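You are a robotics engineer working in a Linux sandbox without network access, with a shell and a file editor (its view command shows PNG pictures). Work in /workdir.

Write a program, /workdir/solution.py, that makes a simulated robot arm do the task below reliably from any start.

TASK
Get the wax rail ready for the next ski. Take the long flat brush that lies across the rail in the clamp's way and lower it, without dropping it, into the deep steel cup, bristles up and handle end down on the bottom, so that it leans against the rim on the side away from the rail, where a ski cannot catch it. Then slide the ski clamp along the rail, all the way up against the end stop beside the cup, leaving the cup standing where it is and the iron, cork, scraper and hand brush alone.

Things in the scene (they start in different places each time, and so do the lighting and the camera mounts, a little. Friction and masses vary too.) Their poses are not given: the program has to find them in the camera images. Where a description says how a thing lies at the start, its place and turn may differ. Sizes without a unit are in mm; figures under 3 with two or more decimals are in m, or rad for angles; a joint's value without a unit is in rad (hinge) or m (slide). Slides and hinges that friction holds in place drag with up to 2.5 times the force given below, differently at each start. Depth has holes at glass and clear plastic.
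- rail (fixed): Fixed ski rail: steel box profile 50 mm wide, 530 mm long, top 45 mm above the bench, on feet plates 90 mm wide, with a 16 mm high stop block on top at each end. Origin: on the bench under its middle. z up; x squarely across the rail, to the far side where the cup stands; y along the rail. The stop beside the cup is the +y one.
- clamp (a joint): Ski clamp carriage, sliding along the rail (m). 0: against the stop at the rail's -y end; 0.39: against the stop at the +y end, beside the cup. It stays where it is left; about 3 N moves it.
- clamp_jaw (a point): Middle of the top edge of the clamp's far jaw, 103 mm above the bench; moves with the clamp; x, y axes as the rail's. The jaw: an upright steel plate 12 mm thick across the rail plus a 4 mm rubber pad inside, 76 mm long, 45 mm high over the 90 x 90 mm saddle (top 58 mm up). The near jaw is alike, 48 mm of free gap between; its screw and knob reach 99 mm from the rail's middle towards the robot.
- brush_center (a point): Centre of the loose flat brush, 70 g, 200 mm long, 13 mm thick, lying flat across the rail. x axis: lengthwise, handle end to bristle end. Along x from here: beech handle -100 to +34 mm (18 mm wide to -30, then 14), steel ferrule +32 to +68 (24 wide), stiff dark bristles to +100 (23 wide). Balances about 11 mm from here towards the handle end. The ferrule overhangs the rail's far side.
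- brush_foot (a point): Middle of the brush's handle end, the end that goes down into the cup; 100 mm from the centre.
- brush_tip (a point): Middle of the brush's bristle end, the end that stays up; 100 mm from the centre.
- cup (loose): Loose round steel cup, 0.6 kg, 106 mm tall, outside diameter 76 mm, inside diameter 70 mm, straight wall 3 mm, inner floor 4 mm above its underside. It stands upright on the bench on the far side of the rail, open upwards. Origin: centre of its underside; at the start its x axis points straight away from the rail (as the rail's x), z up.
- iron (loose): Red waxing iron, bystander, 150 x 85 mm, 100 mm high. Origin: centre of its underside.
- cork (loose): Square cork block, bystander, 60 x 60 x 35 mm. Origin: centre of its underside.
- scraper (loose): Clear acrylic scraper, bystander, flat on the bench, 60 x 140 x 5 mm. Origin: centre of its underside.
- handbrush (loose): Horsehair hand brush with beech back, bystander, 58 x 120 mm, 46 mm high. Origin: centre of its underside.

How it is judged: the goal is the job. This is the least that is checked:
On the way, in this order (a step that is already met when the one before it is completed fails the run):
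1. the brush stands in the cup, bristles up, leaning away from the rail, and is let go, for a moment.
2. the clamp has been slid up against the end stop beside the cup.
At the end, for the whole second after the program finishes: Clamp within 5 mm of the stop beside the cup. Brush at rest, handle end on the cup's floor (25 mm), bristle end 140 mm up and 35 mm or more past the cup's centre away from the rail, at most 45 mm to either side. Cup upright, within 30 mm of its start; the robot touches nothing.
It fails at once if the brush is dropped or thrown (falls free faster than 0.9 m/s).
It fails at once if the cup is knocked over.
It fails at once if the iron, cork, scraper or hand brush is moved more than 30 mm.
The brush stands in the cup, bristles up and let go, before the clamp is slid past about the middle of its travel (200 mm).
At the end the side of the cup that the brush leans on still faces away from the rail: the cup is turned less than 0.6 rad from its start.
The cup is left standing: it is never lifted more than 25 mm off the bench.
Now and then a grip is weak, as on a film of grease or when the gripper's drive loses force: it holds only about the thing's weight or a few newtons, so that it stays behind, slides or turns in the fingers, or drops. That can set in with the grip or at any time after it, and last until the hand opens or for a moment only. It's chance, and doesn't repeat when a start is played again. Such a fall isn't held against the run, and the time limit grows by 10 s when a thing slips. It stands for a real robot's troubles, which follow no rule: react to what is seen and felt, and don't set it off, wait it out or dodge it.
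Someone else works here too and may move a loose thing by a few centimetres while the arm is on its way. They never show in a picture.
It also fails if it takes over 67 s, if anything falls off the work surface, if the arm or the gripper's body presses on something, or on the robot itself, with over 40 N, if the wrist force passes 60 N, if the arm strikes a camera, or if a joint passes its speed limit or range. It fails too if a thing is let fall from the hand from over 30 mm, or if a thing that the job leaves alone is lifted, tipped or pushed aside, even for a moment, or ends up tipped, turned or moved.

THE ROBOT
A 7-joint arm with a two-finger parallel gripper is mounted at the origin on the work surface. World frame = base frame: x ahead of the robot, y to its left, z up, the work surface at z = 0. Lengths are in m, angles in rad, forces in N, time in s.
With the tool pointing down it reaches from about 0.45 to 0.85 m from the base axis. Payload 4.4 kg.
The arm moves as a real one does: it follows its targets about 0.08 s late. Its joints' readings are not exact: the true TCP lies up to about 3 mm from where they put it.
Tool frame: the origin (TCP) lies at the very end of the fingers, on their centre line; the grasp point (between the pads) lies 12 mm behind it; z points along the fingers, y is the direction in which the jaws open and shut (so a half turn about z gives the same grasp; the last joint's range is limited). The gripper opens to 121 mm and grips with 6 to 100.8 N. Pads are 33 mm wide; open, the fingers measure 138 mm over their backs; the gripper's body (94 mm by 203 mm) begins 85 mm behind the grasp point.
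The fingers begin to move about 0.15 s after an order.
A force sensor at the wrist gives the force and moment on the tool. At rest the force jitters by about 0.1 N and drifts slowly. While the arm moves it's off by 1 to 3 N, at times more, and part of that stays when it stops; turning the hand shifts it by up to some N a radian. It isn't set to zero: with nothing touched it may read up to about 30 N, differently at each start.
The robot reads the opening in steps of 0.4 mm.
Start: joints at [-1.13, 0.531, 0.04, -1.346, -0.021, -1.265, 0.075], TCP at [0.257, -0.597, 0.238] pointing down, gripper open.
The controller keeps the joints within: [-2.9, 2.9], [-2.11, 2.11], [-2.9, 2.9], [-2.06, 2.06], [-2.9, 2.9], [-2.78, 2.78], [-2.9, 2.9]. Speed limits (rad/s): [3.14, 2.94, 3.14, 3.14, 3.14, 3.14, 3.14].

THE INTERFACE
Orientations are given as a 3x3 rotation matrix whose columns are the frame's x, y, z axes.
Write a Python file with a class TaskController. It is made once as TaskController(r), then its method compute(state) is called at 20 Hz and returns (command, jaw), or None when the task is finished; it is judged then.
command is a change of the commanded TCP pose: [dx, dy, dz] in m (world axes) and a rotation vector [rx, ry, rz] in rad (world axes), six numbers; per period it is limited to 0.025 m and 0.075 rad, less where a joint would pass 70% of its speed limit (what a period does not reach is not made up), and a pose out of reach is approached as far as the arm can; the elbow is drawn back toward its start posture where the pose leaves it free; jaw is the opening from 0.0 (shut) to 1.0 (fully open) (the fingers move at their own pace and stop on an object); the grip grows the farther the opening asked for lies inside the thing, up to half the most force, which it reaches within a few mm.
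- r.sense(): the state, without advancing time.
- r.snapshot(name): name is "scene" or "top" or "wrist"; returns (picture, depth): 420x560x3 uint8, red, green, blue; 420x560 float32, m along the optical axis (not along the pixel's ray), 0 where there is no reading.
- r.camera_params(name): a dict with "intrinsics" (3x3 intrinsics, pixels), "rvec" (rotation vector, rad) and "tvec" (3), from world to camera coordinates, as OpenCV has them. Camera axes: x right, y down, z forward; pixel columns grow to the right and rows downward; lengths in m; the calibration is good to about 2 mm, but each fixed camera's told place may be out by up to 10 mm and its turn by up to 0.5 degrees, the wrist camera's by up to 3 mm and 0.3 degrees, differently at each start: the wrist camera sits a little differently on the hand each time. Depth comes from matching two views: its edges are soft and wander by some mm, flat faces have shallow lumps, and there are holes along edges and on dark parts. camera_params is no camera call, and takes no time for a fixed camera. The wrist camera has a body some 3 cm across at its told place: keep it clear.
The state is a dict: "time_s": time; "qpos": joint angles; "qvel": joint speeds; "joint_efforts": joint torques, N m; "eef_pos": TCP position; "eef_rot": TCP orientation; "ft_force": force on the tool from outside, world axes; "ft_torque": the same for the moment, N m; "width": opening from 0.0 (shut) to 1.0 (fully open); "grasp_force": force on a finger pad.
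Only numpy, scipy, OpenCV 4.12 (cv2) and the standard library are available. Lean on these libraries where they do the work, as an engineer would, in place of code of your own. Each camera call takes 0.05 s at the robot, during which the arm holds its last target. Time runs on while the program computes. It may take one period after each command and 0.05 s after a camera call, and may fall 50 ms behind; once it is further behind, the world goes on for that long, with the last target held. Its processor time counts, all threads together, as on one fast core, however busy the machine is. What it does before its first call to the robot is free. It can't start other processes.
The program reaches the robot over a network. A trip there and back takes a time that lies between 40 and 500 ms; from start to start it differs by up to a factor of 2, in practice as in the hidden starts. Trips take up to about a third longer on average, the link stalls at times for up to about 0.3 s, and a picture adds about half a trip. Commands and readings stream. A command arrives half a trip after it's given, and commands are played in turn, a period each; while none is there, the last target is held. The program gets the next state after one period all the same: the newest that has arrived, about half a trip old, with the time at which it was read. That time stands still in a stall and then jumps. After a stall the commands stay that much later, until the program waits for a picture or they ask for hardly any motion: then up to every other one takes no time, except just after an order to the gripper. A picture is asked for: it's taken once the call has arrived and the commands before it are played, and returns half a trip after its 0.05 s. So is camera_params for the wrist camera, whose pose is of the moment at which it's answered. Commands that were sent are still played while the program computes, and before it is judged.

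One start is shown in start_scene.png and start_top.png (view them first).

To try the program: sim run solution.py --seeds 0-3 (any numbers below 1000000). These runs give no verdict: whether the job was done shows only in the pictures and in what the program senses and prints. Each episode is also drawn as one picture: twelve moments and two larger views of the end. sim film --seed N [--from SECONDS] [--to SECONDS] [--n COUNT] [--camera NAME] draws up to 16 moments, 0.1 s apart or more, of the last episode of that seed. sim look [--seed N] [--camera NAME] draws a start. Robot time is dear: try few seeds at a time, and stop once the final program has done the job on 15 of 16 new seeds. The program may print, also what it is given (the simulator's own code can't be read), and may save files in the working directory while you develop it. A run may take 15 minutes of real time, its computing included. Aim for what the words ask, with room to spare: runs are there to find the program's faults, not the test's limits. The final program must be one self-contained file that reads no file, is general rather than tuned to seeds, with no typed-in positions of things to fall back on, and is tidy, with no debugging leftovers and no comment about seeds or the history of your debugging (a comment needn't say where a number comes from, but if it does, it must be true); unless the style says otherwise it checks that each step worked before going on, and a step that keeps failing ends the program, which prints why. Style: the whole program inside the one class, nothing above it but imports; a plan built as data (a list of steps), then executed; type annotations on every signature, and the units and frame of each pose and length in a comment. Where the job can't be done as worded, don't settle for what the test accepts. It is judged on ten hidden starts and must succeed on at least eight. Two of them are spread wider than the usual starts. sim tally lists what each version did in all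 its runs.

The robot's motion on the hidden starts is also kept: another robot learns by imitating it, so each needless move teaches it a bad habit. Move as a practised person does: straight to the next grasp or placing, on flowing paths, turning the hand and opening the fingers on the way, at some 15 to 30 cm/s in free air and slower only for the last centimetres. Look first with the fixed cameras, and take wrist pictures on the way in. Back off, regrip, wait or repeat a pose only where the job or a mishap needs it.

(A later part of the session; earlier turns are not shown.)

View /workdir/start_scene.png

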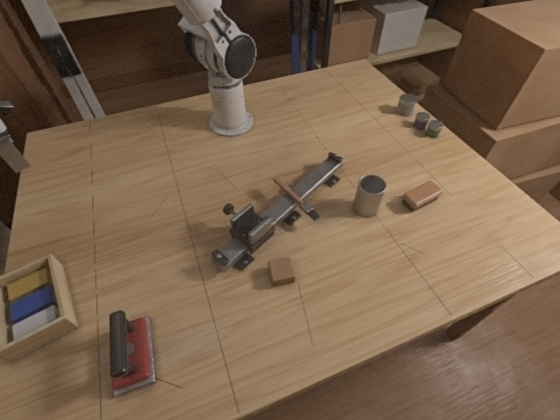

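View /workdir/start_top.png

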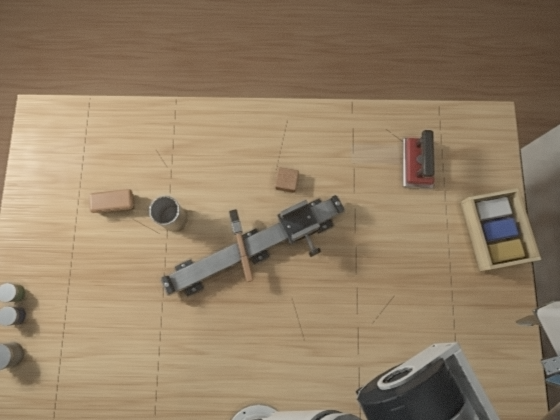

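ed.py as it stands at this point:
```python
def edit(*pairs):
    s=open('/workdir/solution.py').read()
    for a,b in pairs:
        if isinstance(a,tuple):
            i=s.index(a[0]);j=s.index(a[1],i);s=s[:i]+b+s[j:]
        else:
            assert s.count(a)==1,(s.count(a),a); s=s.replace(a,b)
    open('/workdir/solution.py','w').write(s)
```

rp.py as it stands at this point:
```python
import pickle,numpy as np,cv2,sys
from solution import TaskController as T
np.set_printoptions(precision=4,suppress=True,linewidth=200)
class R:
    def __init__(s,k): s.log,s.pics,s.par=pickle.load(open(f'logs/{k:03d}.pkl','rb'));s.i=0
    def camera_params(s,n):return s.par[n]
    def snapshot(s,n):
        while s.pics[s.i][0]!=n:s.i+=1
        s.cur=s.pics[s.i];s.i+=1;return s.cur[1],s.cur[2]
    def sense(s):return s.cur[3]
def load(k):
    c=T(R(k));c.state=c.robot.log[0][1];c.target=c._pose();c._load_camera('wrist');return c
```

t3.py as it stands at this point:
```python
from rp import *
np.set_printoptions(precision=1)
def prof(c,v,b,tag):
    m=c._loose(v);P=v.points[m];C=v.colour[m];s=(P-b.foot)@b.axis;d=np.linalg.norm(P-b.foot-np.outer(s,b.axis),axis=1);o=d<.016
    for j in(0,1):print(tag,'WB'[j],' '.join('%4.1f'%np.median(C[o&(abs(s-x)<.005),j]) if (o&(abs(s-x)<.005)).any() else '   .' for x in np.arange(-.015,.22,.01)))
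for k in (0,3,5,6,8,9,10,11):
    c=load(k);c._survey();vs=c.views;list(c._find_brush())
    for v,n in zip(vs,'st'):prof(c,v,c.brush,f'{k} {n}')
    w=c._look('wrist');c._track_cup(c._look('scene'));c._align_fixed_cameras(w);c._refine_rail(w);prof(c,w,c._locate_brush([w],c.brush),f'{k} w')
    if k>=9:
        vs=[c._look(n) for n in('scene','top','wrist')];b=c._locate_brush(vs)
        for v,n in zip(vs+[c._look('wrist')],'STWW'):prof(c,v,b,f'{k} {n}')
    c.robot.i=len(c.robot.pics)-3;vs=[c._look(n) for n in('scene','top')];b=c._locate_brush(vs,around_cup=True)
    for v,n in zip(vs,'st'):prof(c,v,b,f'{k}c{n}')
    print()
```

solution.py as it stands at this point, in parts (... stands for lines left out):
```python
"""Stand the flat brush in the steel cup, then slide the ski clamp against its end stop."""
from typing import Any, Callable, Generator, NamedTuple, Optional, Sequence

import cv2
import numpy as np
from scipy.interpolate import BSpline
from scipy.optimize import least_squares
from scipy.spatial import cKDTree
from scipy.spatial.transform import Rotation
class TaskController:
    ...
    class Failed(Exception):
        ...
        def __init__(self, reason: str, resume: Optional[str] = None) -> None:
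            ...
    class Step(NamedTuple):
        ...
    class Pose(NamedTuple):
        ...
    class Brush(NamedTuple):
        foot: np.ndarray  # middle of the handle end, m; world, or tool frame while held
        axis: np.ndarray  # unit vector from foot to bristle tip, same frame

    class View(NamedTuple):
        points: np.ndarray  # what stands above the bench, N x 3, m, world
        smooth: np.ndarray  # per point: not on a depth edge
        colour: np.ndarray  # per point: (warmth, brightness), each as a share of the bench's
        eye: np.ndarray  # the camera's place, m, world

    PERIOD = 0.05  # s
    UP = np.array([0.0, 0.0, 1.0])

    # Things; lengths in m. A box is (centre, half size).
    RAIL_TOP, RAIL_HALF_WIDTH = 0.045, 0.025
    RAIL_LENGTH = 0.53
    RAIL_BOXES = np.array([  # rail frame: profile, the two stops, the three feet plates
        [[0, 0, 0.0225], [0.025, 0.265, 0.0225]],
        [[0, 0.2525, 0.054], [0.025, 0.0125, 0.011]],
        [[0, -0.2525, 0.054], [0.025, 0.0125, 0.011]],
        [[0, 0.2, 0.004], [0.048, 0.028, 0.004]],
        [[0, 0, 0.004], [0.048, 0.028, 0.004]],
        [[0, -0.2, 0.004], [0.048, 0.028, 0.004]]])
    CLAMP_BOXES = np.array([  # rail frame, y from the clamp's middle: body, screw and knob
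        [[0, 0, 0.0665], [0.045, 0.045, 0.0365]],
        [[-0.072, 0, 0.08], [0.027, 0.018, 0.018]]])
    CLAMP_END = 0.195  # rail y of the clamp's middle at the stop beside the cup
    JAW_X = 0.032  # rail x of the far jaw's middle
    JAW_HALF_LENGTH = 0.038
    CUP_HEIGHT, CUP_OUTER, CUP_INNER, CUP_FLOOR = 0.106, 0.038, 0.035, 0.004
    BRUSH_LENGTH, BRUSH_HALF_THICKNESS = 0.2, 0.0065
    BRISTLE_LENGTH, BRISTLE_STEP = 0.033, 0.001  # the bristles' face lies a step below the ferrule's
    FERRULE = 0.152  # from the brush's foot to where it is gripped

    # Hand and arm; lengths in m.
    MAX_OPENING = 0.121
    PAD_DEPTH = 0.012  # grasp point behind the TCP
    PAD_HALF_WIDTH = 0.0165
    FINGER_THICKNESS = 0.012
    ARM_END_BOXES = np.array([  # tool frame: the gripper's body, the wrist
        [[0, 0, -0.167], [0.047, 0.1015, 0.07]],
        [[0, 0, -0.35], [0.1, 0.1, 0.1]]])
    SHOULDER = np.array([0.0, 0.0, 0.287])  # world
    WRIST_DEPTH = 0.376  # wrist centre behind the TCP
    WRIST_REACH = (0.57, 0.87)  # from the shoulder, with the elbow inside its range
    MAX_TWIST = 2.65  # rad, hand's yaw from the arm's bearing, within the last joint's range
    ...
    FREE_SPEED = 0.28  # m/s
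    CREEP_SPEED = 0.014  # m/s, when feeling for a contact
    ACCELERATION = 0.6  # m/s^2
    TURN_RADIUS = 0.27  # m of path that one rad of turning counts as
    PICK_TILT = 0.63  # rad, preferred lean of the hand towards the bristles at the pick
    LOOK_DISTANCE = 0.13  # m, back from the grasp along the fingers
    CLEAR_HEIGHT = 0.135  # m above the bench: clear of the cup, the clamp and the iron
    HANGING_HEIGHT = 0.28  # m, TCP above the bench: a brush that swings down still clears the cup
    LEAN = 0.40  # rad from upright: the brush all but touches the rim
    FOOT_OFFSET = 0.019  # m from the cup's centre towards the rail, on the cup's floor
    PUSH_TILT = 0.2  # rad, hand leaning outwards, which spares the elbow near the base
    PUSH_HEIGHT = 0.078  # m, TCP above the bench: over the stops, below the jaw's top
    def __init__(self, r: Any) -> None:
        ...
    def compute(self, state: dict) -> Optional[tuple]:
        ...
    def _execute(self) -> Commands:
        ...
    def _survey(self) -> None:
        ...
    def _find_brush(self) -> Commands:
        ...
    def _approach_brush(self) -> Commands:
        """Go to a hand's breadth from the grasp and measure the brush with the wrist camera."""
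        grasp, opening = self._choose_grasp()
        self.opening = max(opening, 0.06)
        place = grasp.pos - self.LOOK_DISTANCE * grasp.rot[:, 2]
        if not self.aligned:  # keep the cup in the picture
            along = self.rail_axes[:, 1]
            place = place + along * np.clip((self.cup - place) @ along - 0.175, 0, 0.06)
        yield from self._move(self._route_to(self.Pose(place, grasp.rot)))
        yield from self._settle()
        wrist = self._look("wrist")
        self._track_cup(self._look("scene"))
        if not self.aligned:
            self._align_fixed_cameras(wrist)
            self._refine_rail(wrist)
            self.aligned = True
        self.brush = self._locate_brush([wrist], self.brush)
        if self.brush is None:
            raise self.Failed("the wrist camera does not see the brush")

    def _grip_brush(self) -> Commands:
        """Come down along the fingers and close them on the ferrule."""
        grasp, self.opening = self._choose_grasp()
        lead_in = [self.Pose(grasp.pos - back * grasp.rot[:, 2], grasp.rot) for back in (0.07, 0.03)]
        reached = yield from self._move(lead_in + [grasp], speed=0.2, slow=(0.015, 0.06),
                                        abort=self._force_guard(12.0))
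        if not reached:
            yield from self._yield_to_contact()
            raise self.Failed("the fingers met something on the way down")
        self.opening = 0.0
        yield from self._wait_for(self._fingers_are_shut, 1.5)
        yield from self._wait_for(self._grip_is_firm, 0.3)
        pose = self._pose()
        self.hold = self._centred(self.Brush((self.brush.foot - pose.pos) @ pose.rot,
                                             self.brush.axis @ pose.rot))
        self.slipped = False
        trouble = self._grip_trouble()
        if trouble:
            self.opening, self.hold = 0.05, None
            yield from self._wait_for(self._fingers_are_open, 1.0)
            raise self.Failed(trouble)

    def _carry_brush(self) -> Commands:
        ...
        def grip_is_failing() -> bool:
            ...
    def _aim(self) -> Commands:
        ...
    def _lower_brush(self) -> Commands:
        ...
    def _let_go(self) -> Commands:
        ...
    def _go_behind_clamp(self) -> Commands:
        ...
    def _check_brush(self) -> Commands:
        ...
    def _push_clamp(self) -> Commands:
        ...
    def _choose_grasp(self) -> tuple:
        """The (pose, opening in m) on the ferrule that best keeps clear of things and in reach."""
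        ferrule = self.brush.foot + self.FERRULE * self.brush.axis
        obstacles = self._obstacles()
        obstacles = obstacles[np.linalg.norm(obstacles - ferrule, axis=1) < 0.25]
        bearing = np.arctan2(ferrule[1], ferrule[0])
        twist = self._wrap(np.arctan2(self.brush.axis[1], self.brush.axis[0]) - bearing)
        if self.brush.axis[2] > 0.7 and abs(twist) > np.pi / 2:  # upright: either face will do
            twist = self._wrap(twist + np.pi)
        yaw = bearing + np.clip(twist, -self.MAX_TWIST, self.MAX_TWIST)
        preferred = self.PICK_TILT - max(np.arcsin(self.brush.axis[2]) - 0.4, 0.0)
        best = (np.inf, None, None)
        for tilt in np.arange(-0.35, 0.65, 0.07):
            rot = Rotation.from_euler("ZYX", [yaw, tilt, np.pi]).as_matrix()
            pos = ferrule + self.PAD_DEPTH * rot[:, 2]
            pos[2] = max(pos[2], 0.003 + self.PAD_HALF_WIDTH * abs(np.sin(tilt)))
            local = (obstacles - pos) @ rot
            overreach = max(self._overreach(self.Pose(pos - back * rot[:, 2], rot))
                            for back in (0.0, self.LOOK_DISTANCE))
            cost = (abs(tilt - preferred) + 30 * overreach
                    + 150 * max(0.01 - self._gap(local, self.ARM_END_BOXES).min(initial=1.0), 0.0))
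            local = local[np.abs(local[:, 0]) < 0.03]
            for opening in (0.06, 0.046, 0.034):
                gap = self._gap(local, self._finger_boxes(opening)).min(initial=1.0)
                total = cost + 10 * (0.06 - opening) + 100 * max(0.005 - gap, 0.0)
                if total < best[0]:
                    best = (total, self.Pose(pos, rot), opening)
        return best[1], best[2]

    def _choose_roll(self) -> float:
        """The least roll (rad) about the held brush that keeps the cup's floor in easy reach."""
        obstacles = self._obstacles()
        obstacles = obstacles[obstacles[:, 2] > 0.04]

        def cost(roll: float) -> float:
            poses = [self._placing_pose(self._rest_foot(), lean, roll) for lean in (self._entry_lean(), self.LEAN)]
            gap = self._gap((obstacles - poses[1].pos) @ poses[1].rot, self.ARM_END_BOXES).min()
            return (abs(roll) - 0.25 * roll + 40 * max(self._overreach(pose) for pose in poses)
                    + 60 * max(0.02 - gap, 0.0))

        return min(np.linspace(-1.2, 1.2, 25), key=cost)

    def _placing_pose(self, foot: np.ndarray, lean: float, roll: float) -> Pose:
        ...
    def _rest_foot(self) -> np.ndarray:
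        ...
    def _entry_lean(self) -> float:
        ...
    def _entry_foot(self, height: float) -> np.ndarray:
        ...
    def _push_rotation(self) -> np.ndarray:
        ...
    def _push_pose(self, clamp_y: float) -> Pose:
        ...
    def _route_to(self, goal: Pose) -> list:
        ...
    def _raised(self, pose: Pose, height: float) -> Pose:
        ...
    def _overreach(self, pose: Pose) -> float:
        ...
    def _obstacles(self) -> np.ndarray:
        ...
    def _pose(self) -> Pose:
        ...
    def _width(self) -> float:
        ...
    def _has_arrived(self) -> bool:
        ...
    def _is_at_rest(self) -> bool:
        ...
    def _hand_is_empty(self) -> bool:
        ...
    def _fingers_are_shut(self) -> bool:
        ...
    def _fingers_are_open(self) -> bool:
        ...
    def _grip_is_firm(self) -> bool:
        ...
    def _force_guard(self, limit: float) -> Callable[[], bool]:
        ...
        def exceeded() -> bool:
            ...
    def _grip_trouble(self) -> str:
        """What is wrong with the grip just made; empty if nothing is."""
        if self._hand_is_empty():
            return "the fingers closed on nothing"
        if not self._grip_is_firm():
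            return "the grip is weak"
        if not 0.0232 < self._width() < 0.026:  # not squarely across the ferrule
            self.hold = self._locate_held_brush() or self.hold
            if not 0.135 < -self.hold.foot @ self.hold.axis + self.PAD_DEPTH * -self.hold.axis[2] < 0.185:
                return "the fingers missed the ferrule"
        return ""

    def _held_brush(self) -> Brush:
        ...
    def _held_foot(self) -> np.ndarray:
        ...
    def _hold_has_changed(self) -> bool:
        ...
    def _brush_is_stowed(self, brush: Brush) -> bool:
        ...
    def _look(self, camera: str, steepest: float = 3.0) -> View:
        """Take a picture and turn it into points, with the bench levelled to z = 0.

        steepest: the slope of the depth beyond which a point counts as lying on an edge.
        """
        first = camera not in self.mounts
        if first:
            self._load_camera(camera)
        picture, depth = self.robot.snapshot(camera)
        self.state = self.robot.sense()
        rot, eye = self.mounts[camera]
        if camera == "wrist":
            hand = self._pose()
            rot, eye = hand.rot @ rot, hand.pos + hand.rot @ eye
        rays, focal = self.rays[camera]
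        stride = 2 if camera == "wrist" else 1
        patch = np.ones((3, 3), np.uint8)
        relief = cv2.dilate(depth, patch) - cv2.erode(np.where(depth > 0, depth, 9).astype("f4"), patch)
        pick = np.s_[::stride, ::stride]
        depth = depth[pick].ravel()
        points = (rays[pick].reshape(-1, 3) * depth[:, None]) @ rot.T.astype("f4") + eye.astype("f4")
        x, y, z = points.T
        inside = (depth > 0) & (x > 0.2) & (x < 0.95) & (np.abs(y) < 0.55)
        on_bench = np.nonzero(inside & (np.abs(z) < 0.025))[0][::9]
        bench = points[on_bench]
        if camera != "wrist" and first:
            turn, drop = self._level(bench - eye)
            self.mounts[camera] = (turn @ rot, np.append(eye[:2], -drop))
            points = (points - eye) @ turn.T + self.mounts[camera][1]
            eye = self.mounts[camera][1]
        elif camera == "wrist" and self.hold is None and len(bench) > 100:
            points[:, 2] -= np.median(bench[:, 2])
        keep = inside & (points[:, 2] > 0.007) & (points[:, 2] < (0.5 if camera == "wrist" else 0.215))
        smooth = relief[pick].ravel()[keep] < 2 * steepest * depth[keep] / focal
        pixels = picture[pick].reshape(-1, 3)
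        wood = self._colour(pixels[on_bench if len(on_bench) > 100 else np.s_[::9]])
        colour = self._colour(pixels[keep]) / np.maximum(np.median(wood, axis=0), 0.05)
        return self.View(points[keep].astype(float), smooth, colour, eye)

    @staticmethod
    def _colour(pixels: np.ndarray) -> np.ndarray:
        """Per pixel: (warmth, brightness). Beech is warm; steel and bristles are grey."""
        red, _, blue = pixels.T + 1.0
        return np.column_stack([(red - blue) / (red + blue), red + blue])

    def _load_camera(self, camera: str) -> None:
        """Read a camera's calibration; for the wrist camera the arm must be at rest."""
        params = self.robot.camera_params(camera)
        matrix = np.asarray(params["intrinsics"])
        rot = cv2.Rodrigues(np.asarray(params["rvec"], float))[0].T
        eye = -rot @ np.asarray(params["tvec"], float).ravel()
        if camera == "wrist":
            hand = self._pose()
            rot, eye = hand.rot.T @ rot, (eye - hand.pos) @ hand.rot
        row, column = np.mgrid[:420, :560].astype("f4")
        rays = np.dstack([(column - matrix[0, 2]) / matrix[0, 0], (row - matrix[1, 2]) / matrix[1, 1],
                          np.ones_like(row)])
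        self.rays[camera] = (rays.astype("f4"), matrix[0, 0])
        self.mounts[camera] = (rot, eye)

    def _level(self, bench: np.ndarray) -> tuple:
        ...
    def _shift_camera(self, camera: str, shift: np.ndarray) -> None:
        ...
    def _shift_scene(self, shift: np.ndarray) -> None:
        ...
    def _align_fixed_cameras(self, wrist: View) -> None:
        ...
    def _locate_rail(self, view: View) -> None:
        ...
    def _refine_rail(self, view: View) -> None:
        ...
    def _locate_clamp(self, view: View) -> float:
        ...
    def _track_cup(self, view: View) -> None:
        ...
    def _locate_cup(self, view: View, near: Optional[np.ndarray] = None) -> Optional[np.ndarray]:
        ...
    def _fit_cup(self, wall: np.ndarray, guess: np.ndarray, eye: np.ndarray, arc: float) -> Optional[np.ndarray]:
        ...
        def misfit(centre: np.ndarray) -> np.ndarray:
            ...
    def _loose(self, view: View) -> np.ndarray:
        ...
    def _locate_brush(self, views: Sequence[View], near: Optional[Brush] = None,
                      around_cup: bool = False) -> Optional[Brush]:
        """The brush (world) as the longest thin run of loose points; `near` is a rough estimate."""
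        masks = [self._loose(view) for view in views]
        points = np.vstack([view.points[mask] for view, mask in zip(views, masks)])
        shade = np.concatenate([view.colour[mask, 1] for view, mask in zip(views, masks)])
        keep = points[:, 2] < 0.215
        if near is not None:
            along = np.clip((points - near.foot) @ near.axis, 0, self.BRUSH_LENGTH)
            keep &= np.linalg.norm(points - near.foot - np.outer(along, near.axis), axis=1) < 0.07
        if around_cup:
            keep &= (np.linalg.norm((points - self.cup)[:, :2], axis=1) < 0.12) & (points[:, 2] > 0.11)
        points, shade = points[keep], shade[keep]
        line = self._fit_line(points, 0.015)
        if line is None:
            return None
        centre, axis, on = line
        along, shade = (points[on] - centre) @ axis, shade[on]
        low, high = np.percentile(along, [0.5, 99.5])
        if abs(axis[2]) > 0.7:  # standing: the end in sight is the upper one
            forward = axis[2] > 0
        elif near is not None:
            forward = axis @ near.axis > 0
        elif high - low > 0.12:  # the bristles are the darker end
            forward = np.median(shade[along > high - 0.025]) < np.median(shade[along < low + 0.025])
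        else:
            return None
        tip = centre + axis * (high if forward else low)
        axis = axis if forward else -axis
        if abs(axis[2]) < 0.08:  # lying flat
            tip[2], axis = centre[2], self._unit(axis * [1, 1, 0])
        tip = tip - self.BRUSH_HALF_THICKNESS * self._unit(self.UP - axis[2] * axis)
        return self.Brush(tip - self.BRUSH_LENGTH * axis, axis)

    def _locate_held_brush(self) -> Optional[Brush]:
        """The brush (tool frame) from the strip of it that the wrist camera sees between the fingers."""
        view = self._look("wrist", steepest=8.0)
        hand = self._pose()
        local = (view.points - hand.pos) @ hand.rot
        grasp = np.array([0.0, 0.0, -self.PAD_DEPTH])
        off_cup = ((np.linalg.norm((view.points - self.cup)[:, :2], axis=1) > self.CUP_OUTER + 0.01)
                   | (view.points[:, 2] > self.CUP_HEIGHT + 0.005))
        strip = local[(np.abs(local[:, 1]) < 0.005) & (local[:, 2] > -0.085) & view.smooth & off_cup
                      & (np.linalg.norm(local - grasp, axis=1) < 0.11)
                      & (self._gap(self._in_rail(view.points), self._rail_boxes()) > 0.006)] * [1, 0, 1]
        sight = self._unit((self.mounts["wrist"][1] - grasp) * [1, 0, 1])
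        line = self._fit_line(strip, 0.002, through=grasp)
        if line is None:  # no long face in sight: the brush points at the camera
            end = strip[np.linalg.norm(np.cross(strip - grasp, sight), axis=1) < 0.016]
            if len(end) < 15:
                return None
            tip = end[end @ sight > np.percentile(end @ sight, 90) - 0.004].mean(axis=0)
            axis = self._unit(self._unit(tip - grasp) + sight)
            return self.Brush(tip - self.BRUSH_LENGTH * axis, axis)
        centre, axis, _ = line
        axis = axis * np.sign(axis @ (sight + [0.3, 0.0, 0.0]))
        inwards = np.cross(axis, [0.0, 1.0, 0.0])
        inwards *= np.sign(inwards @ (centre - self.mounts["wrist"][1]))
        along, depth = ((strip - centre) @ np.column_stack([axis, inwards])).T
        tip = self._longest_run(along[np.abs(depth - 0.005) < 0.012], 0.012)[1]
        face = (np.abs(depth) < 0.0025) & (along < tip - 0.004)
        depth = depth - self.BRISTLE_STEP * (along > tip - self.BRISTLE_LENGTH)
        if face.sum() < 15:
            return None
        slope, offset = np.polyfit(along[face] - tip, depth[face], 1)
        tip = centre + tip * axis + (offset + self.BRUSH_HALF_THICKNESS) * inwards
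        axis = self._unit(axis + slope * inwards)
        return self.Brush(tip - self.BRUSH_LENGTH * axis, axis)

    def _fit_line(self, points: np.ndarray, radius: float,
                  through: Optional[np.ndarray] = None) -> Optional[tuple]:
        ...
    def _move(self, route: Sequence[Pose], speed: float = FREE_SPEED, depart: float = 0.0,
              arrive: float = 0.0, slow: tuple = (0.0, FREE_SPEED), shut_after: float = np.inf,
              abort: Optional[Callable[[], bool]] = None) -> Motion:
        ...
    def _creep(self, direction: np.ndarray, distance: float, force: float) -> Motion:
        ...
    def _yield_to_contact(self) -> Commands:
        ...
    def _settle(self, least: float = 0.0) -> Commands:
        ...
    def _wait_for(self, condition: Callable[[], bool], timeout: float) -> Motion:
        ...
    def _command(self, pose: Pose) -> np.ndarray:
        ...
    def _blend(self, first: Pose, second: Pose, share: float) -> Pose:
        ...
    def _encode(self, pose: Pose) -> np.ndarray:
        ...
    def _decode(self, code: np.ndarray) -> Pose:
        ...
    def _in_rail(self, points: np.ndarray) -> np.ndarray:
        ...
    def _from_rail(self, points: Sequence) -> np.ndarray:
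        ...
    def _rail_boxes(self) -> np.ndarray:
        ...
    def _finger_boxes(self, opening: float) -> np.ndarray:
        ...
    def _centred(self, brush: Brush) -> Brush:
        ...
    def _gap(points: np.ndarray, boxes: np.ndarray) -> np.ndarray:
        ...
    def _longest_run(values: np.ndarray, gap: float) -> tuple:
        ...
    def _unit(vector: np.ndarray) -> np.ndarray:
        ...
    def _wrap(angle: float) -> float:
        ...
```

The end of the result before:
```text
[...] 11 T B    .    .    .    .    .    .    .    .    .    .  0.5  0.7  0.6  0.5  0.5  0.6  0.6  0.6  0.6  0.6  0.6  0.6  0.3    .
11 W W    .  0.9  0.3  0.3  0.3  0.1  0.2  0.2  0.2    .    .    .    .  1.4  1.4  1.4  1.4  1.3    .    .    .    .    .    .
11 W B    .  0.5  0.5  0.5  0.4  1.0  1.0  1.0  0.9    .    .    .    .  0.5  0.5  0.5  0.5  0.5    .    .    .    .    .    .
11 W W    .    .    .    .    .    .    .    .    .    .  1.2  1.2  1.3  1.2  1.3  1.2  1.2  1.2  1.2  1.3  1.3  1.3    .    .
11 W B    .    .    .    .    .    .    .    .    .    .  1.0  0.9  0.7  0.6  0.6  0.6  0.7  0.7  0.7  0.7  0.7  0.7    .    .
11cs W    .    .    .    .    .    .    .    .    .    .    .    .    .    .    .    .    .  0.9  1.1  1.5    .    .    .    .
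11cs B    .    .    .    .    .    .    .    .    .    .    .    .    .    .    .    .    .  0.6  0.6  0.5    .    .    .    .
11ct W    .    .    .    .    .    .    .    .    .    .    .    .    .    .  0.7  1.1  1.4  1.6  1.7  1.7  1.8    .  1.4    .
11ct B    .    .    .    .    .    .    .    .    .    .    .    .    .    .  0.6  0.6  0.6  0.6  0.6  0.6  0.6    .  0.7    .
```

```bash
cd /workdir; export OMP_NUM_THREADS=1 OPENBLAS_NUM_THREADS=1; python3 - <<'E'
from ed import edit
edit(
("        colour: np.ndarray  # per point: (warmth, brightness), each as a share of the bench's\n","        warmth: np.ndarray  # per point: red minus blue, as a share of the bench's\n"),
(("        pixels = picture[pick]","    def _load_camera"),'''        warmth = (picture[pick][..., 0].astype("f4") - picture[pick][..., 2]).ravel()
        wood = max(np.median(warmth[on_bench] if len(on_bench) > 100 else warmth), 5.0)
        return self.View(points[keep].astype(float), smooth, warmth[keep] / wood, eye)

'''),
("shade = np.concatenate([view.colour[mask, 1]","warmth = np.concatenate([view.warmth[mask]"),
("points, shade = points[keep], shade[keep]","points, warmth = points[keep], warmth[keep]"),
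(("        along, shade = (points[on]","        if abs(axis[2]) < 0.08"),'''        along, warmth = (points[on] - centre) @ axis, warmth[on]
        if abs(axis[2]) > 0.7:  # standing: only the upper end is in sight
            sign = np.sign(axis[2])
            end = np.percentile(sign * along, 99.5)
            if np.median(warmth[sign * along > end - 0.03]) > self.BEECH_WARMTH + 0.25:
                raise self.Failed("the brush stands handle up")
        elif near is None and np.ptp(along) < 0.09:
            return None
        else:
            hint = 0.0 if near is None else axis @ near.axis
            _, end, sign = max(self._match_brush(sign * along, warmth, sign * hint) + (sign,) for sign in (1, -1))
        axis = sign * axis
        tip = centre + end * axis
'''),
("    def _locate_held_brush",'''    def _match_brush(self, along: np.ndarray, warmth: np.ndarray, bonus: float) -> tuple:
        """(score, tip's place in m) for a brush that points towards greater `along`.

        Slides the pattern of warm beech and grey ferrule and bristles over the points.
        """
        low, high = np.percentile(along, [0.5, 99.5])
        bins = np.round(along / 0.005)
        places = np.unique(bins)
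        grey = np.clip([(self.BEECH_WARMTH - np.median(warmth[bins == place])) / 0.3 for place in places], -1, 1)
        tips = np.append([high, low + self.BRUSH_LENGTH], np.arange(low + 0.03, high + self.BRUSH_LENGTH, 0.003))
        behind = tips[:, None] - 0.005 * places
        on_brush = (behind > -0.004) & (behind < self.BRUSH_LENGTH + 0.004)
        scores = np.where(on_brush, np.where(behind < self.HEAD_LENGTH, grey, -grey), -0.5).sum(axis=1)
        scores[:2] += [4.0, 2.5]  # an end that is in sight marks the place better than the colours do
        return float(scores.max() + 2 * bonus), float(tips[scores.argmax()])

    def _locate_held_brush'''),
("    FERRULE = 0.152","    BRUSH_HALF_WIDTH, HEAD_LENGTH = 0.012, 0.068  # of ferrule and bristles\n    BEECH_WARMTH = 0.58  # beech looks warmer than this, steel and bristles less so (see View)\n    FERRULE = 0.152"),
(('''        self.brush = self._locate_brush([wrist]''',"    def _grip_brush"),'''        expected, self.brush = self.brush, self._locate_brush([wrist], self.brush)
        if self.brush is None:
            raise self.Failed("the wrist camera does not see the brush")
        if self.brush.axis @ expected.axis < 0.7:
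            raise self.Failed("the brush lies otherwise than it seemed", "approach brush")

'''),
('''speed=0.2, slow=(0.015, 0.06),
''','''speed=0.2, slow=slow,
'''),
("        reached = yield from self._move(lead_in","        slow = (0.015, 0.06) if grasp.pos[2] > 0.03 else (0.025, 0.03)  # the bench is near\n        reached = yield from self._move(lead_in"),
(('''        if not 0.0232 <''','''        return ""'''),'''        if 0.0155 < self._width() < 0.021:
            return "the fingers hold the handle"
        if not 0.0228 < self._width() < 0.026:  # not squarely across the ferrule
            self.hold = self._locate_held_brush() or self.hold
            if not 0.135 < (self.GRASP_POINT - self.hold.foot) @ self.hold.axis < 0.185:
                return "the fingers missed the ferrule"
'''),
("    PAD_DEPTH = 0.012  # grasp point behind the TCP\n","    GRASP_POINT = np.array([0.0, 0.0, -0.012])  # tool frame, between the pads\n"),
("        grasp = np.array([0.0, 0.0, -self.PAD_DEPTH])\n","        grasp = self.GRASP_POINT\n"),
(('        obstacles = self._obstacles()\n        obstacles = obstacles[np.linalg','        bearing = np.arctan2(ferrule'),'''        across = self._unit(np.cross(self.UP, self.brush.axis))
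        edges = [ferrule + along * self.brush.axis + side * self.BRUSH_HALF_WIDTH * across
                 for along in np.linspace(-0.03, 0.03, 13) for side in (-1, 1)]
        obstacles = np.vstack([self._obstacles(), edges])
        obstacles = obstacles[np.linalg.norm(obstacles - ferrule, axis=1) < 0.25]
'''),
(("        for tilt in np.arange(-0.35","            local = local[np.abs"),'''        for tilt, cant in product(np.arange(-0.56, 0.65, 0.07), (0.0, -0.13, 0.13)):
            rot = Rotation.from_euler("ZYX", [yaw, tilt, np.pi + cant]).as_matrix()
            pos = ferrule - rot @ self.GRASP_POINT
            pos[2] = max(pos[2], 0.003 + np.abs(rot[2, :2]) @ [self.PAD_HALF_WIDTH, 0.025])
            local = (obstacles - pos) @ rot
            overreach = max(self._overreach(self.Pose(pos - back * rot[:, 2], rot))
                            for back in (0.0, self.LOOK_DISTANCE))
            gap = self._gap(local, self.ARM_END_BOXES).min()
            cost = (abs(tilt - preferred) + 5 * abs(cant) + 30 * overreach
                    + 150 * max(0.01 - gap, 0.0) + 500 * max(0.003 - gap, 0.0))
'''),
("from typing import","from itertools import product\nfrom typing import"),
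)
E
cat > t3.py <<'E'
from rp import *
import os,time
np.set_printoptions(precision=3)
def sh(c,b):return f'{(c._in_rail(b.foot+.1*b.axis)*1e3).round()} {b.axis@c.rail_axes}' if b else None
def gr(c,b):
    c.brush=b;t=time.process_time();g,o=c._choose_grasp();return f'z{g.rot[:,2]@c.rail_axes} cant{g.rot[2,1]:.2f} o{o} gap{c._gap((c._obstacles()-g.pos)@g.rot,c.ARM_END_BOXES).min():.3f} {time.process_time()-t:.3f}s'
for k in range(12):
    c=load(k);c._survey();vs=c.views;list(c._find_brush());print(k,sh(c,c.brush),end=' ')
    w=c._look('wrist');c._track_cup(c._look('scene'));c._align_fixed_cameras(w);c._refine_rail(w);b=c._locate_brush([w],c.brush);print(sh(c,b),gr(c,b))
    if k>=9:
        vs=[c._look(n) for n in('scene','top','wrist')];b=c._locate_brush(vs);b2=c._locate_brush([c._look('wrist')],b);print('   rec',sh(c,b),sh(c,b2),gr(c,b2))
    c.robot.i=len(c.robot.pics)-3;vs=[c._look(n) for n in('scene','top')]
    try:print('      ',c._brush_is_stowed(c._locate_brush(vs,around_cup=True)),c._brush_is_stowed(c._locate_brush(vs)))
    except c.Failed as e:print(e)
E
python3 t3.py
```

```text
0 [ 9. 15. 49.] [0.991 0.134 0.   ] [13. 15. 51.] [0.991 0.137 0.   ] z[-0.274 -0.038 -0.961] cant0.00 o0.06 gap0.012 0.035s
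       True False
1 [15. 40. 48.] [1.    0.031 0.   ] [12. 38. 51.] [0.999 0.037 0.   ] z[-0.276 -0.01  -0.961] cant0.00 o0.06 gap0.012 0.035s
       True False
2 [15. -3. 49.] [ 0.99  -0.138  0.   ] [17. -5. 51.] [ 0.991 -0.135  0.   ] z[-0.584  0.08  -0.808] cant0.00 o0.06 gap0.041 0.035s
       True True
3 [ 15. -22.  49.] [0.981 0.193 0.   ] [ 18. -21.  51.] [0.985 0.171 0.   ] z[-0.402 -0.07  -0.913] cant0.00 o0.06 gap0.010 0.032s
       True False
4 [ 9. 37. 49.] [0.975 0.224 0.   ] [14. 35. 51.] [0.974 0.228 0.   ] z[-0.397 -0.093 -0.913] cant0.00 o0.06 gap0.013 0.033s
       True True
5 [ 8. 11. 48.] [ 0.973 -0.23   0.   ] [13. 11. 51.] [ 0.96 -0.28  0.  ] z[-0.566  0.165 -0.808] cant0.00 o0.06 gap0.031 0.033s
       True True
6 [ 8. 40. 49.] [ 0.988 -0.156  0.   ] [11. 37. 51.] [ 0.994 -0.11   0.   ] z[-0.275  0.03  -0.961] cant0.00 o0.06 gap0.012 0.032s
       True False
7 [ 9. 12. 49.] [ 0.971 -0.24   0.   ] [13.  9. 51.] [ 0.973 -0.232  0.   ] z[-0.573  0.137 -0.808] cant0.00 o0.06 gap0.016 0.036s
       True True
8 [ 4. -6. 48.] [0.999 0.052 0.   ] [ 9. -7. 50.] [0.998 0.06  0.   ] z[-0.588 -0.035 -0.808] cant0.00 o0.06 gap0.019 0.036s
Traceback (most recent call last):
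  File "/workdir/t3.py", line 13, in <module>
    try:print('      ',c._brush_is_stowed(c._locate_brush(vs,around_cup=True)),c._brush_is_stowed(c._locate_brush(vs)))
                                                                               ~~~~~~~~~~~~~~~~~~^^^^^^^^^^^^^^^^^^^^^
  File "/workdir/solution.py", line 528, in _brush_is_stowed
    x, y, z = (brush.foot + self.BRUSH_LENGTH * brush.axis - self.cup) @ self.rail_axes
               ^^^^^^^^^^
AttributeError: 'NoneType' object has no attribute 'foot'
```

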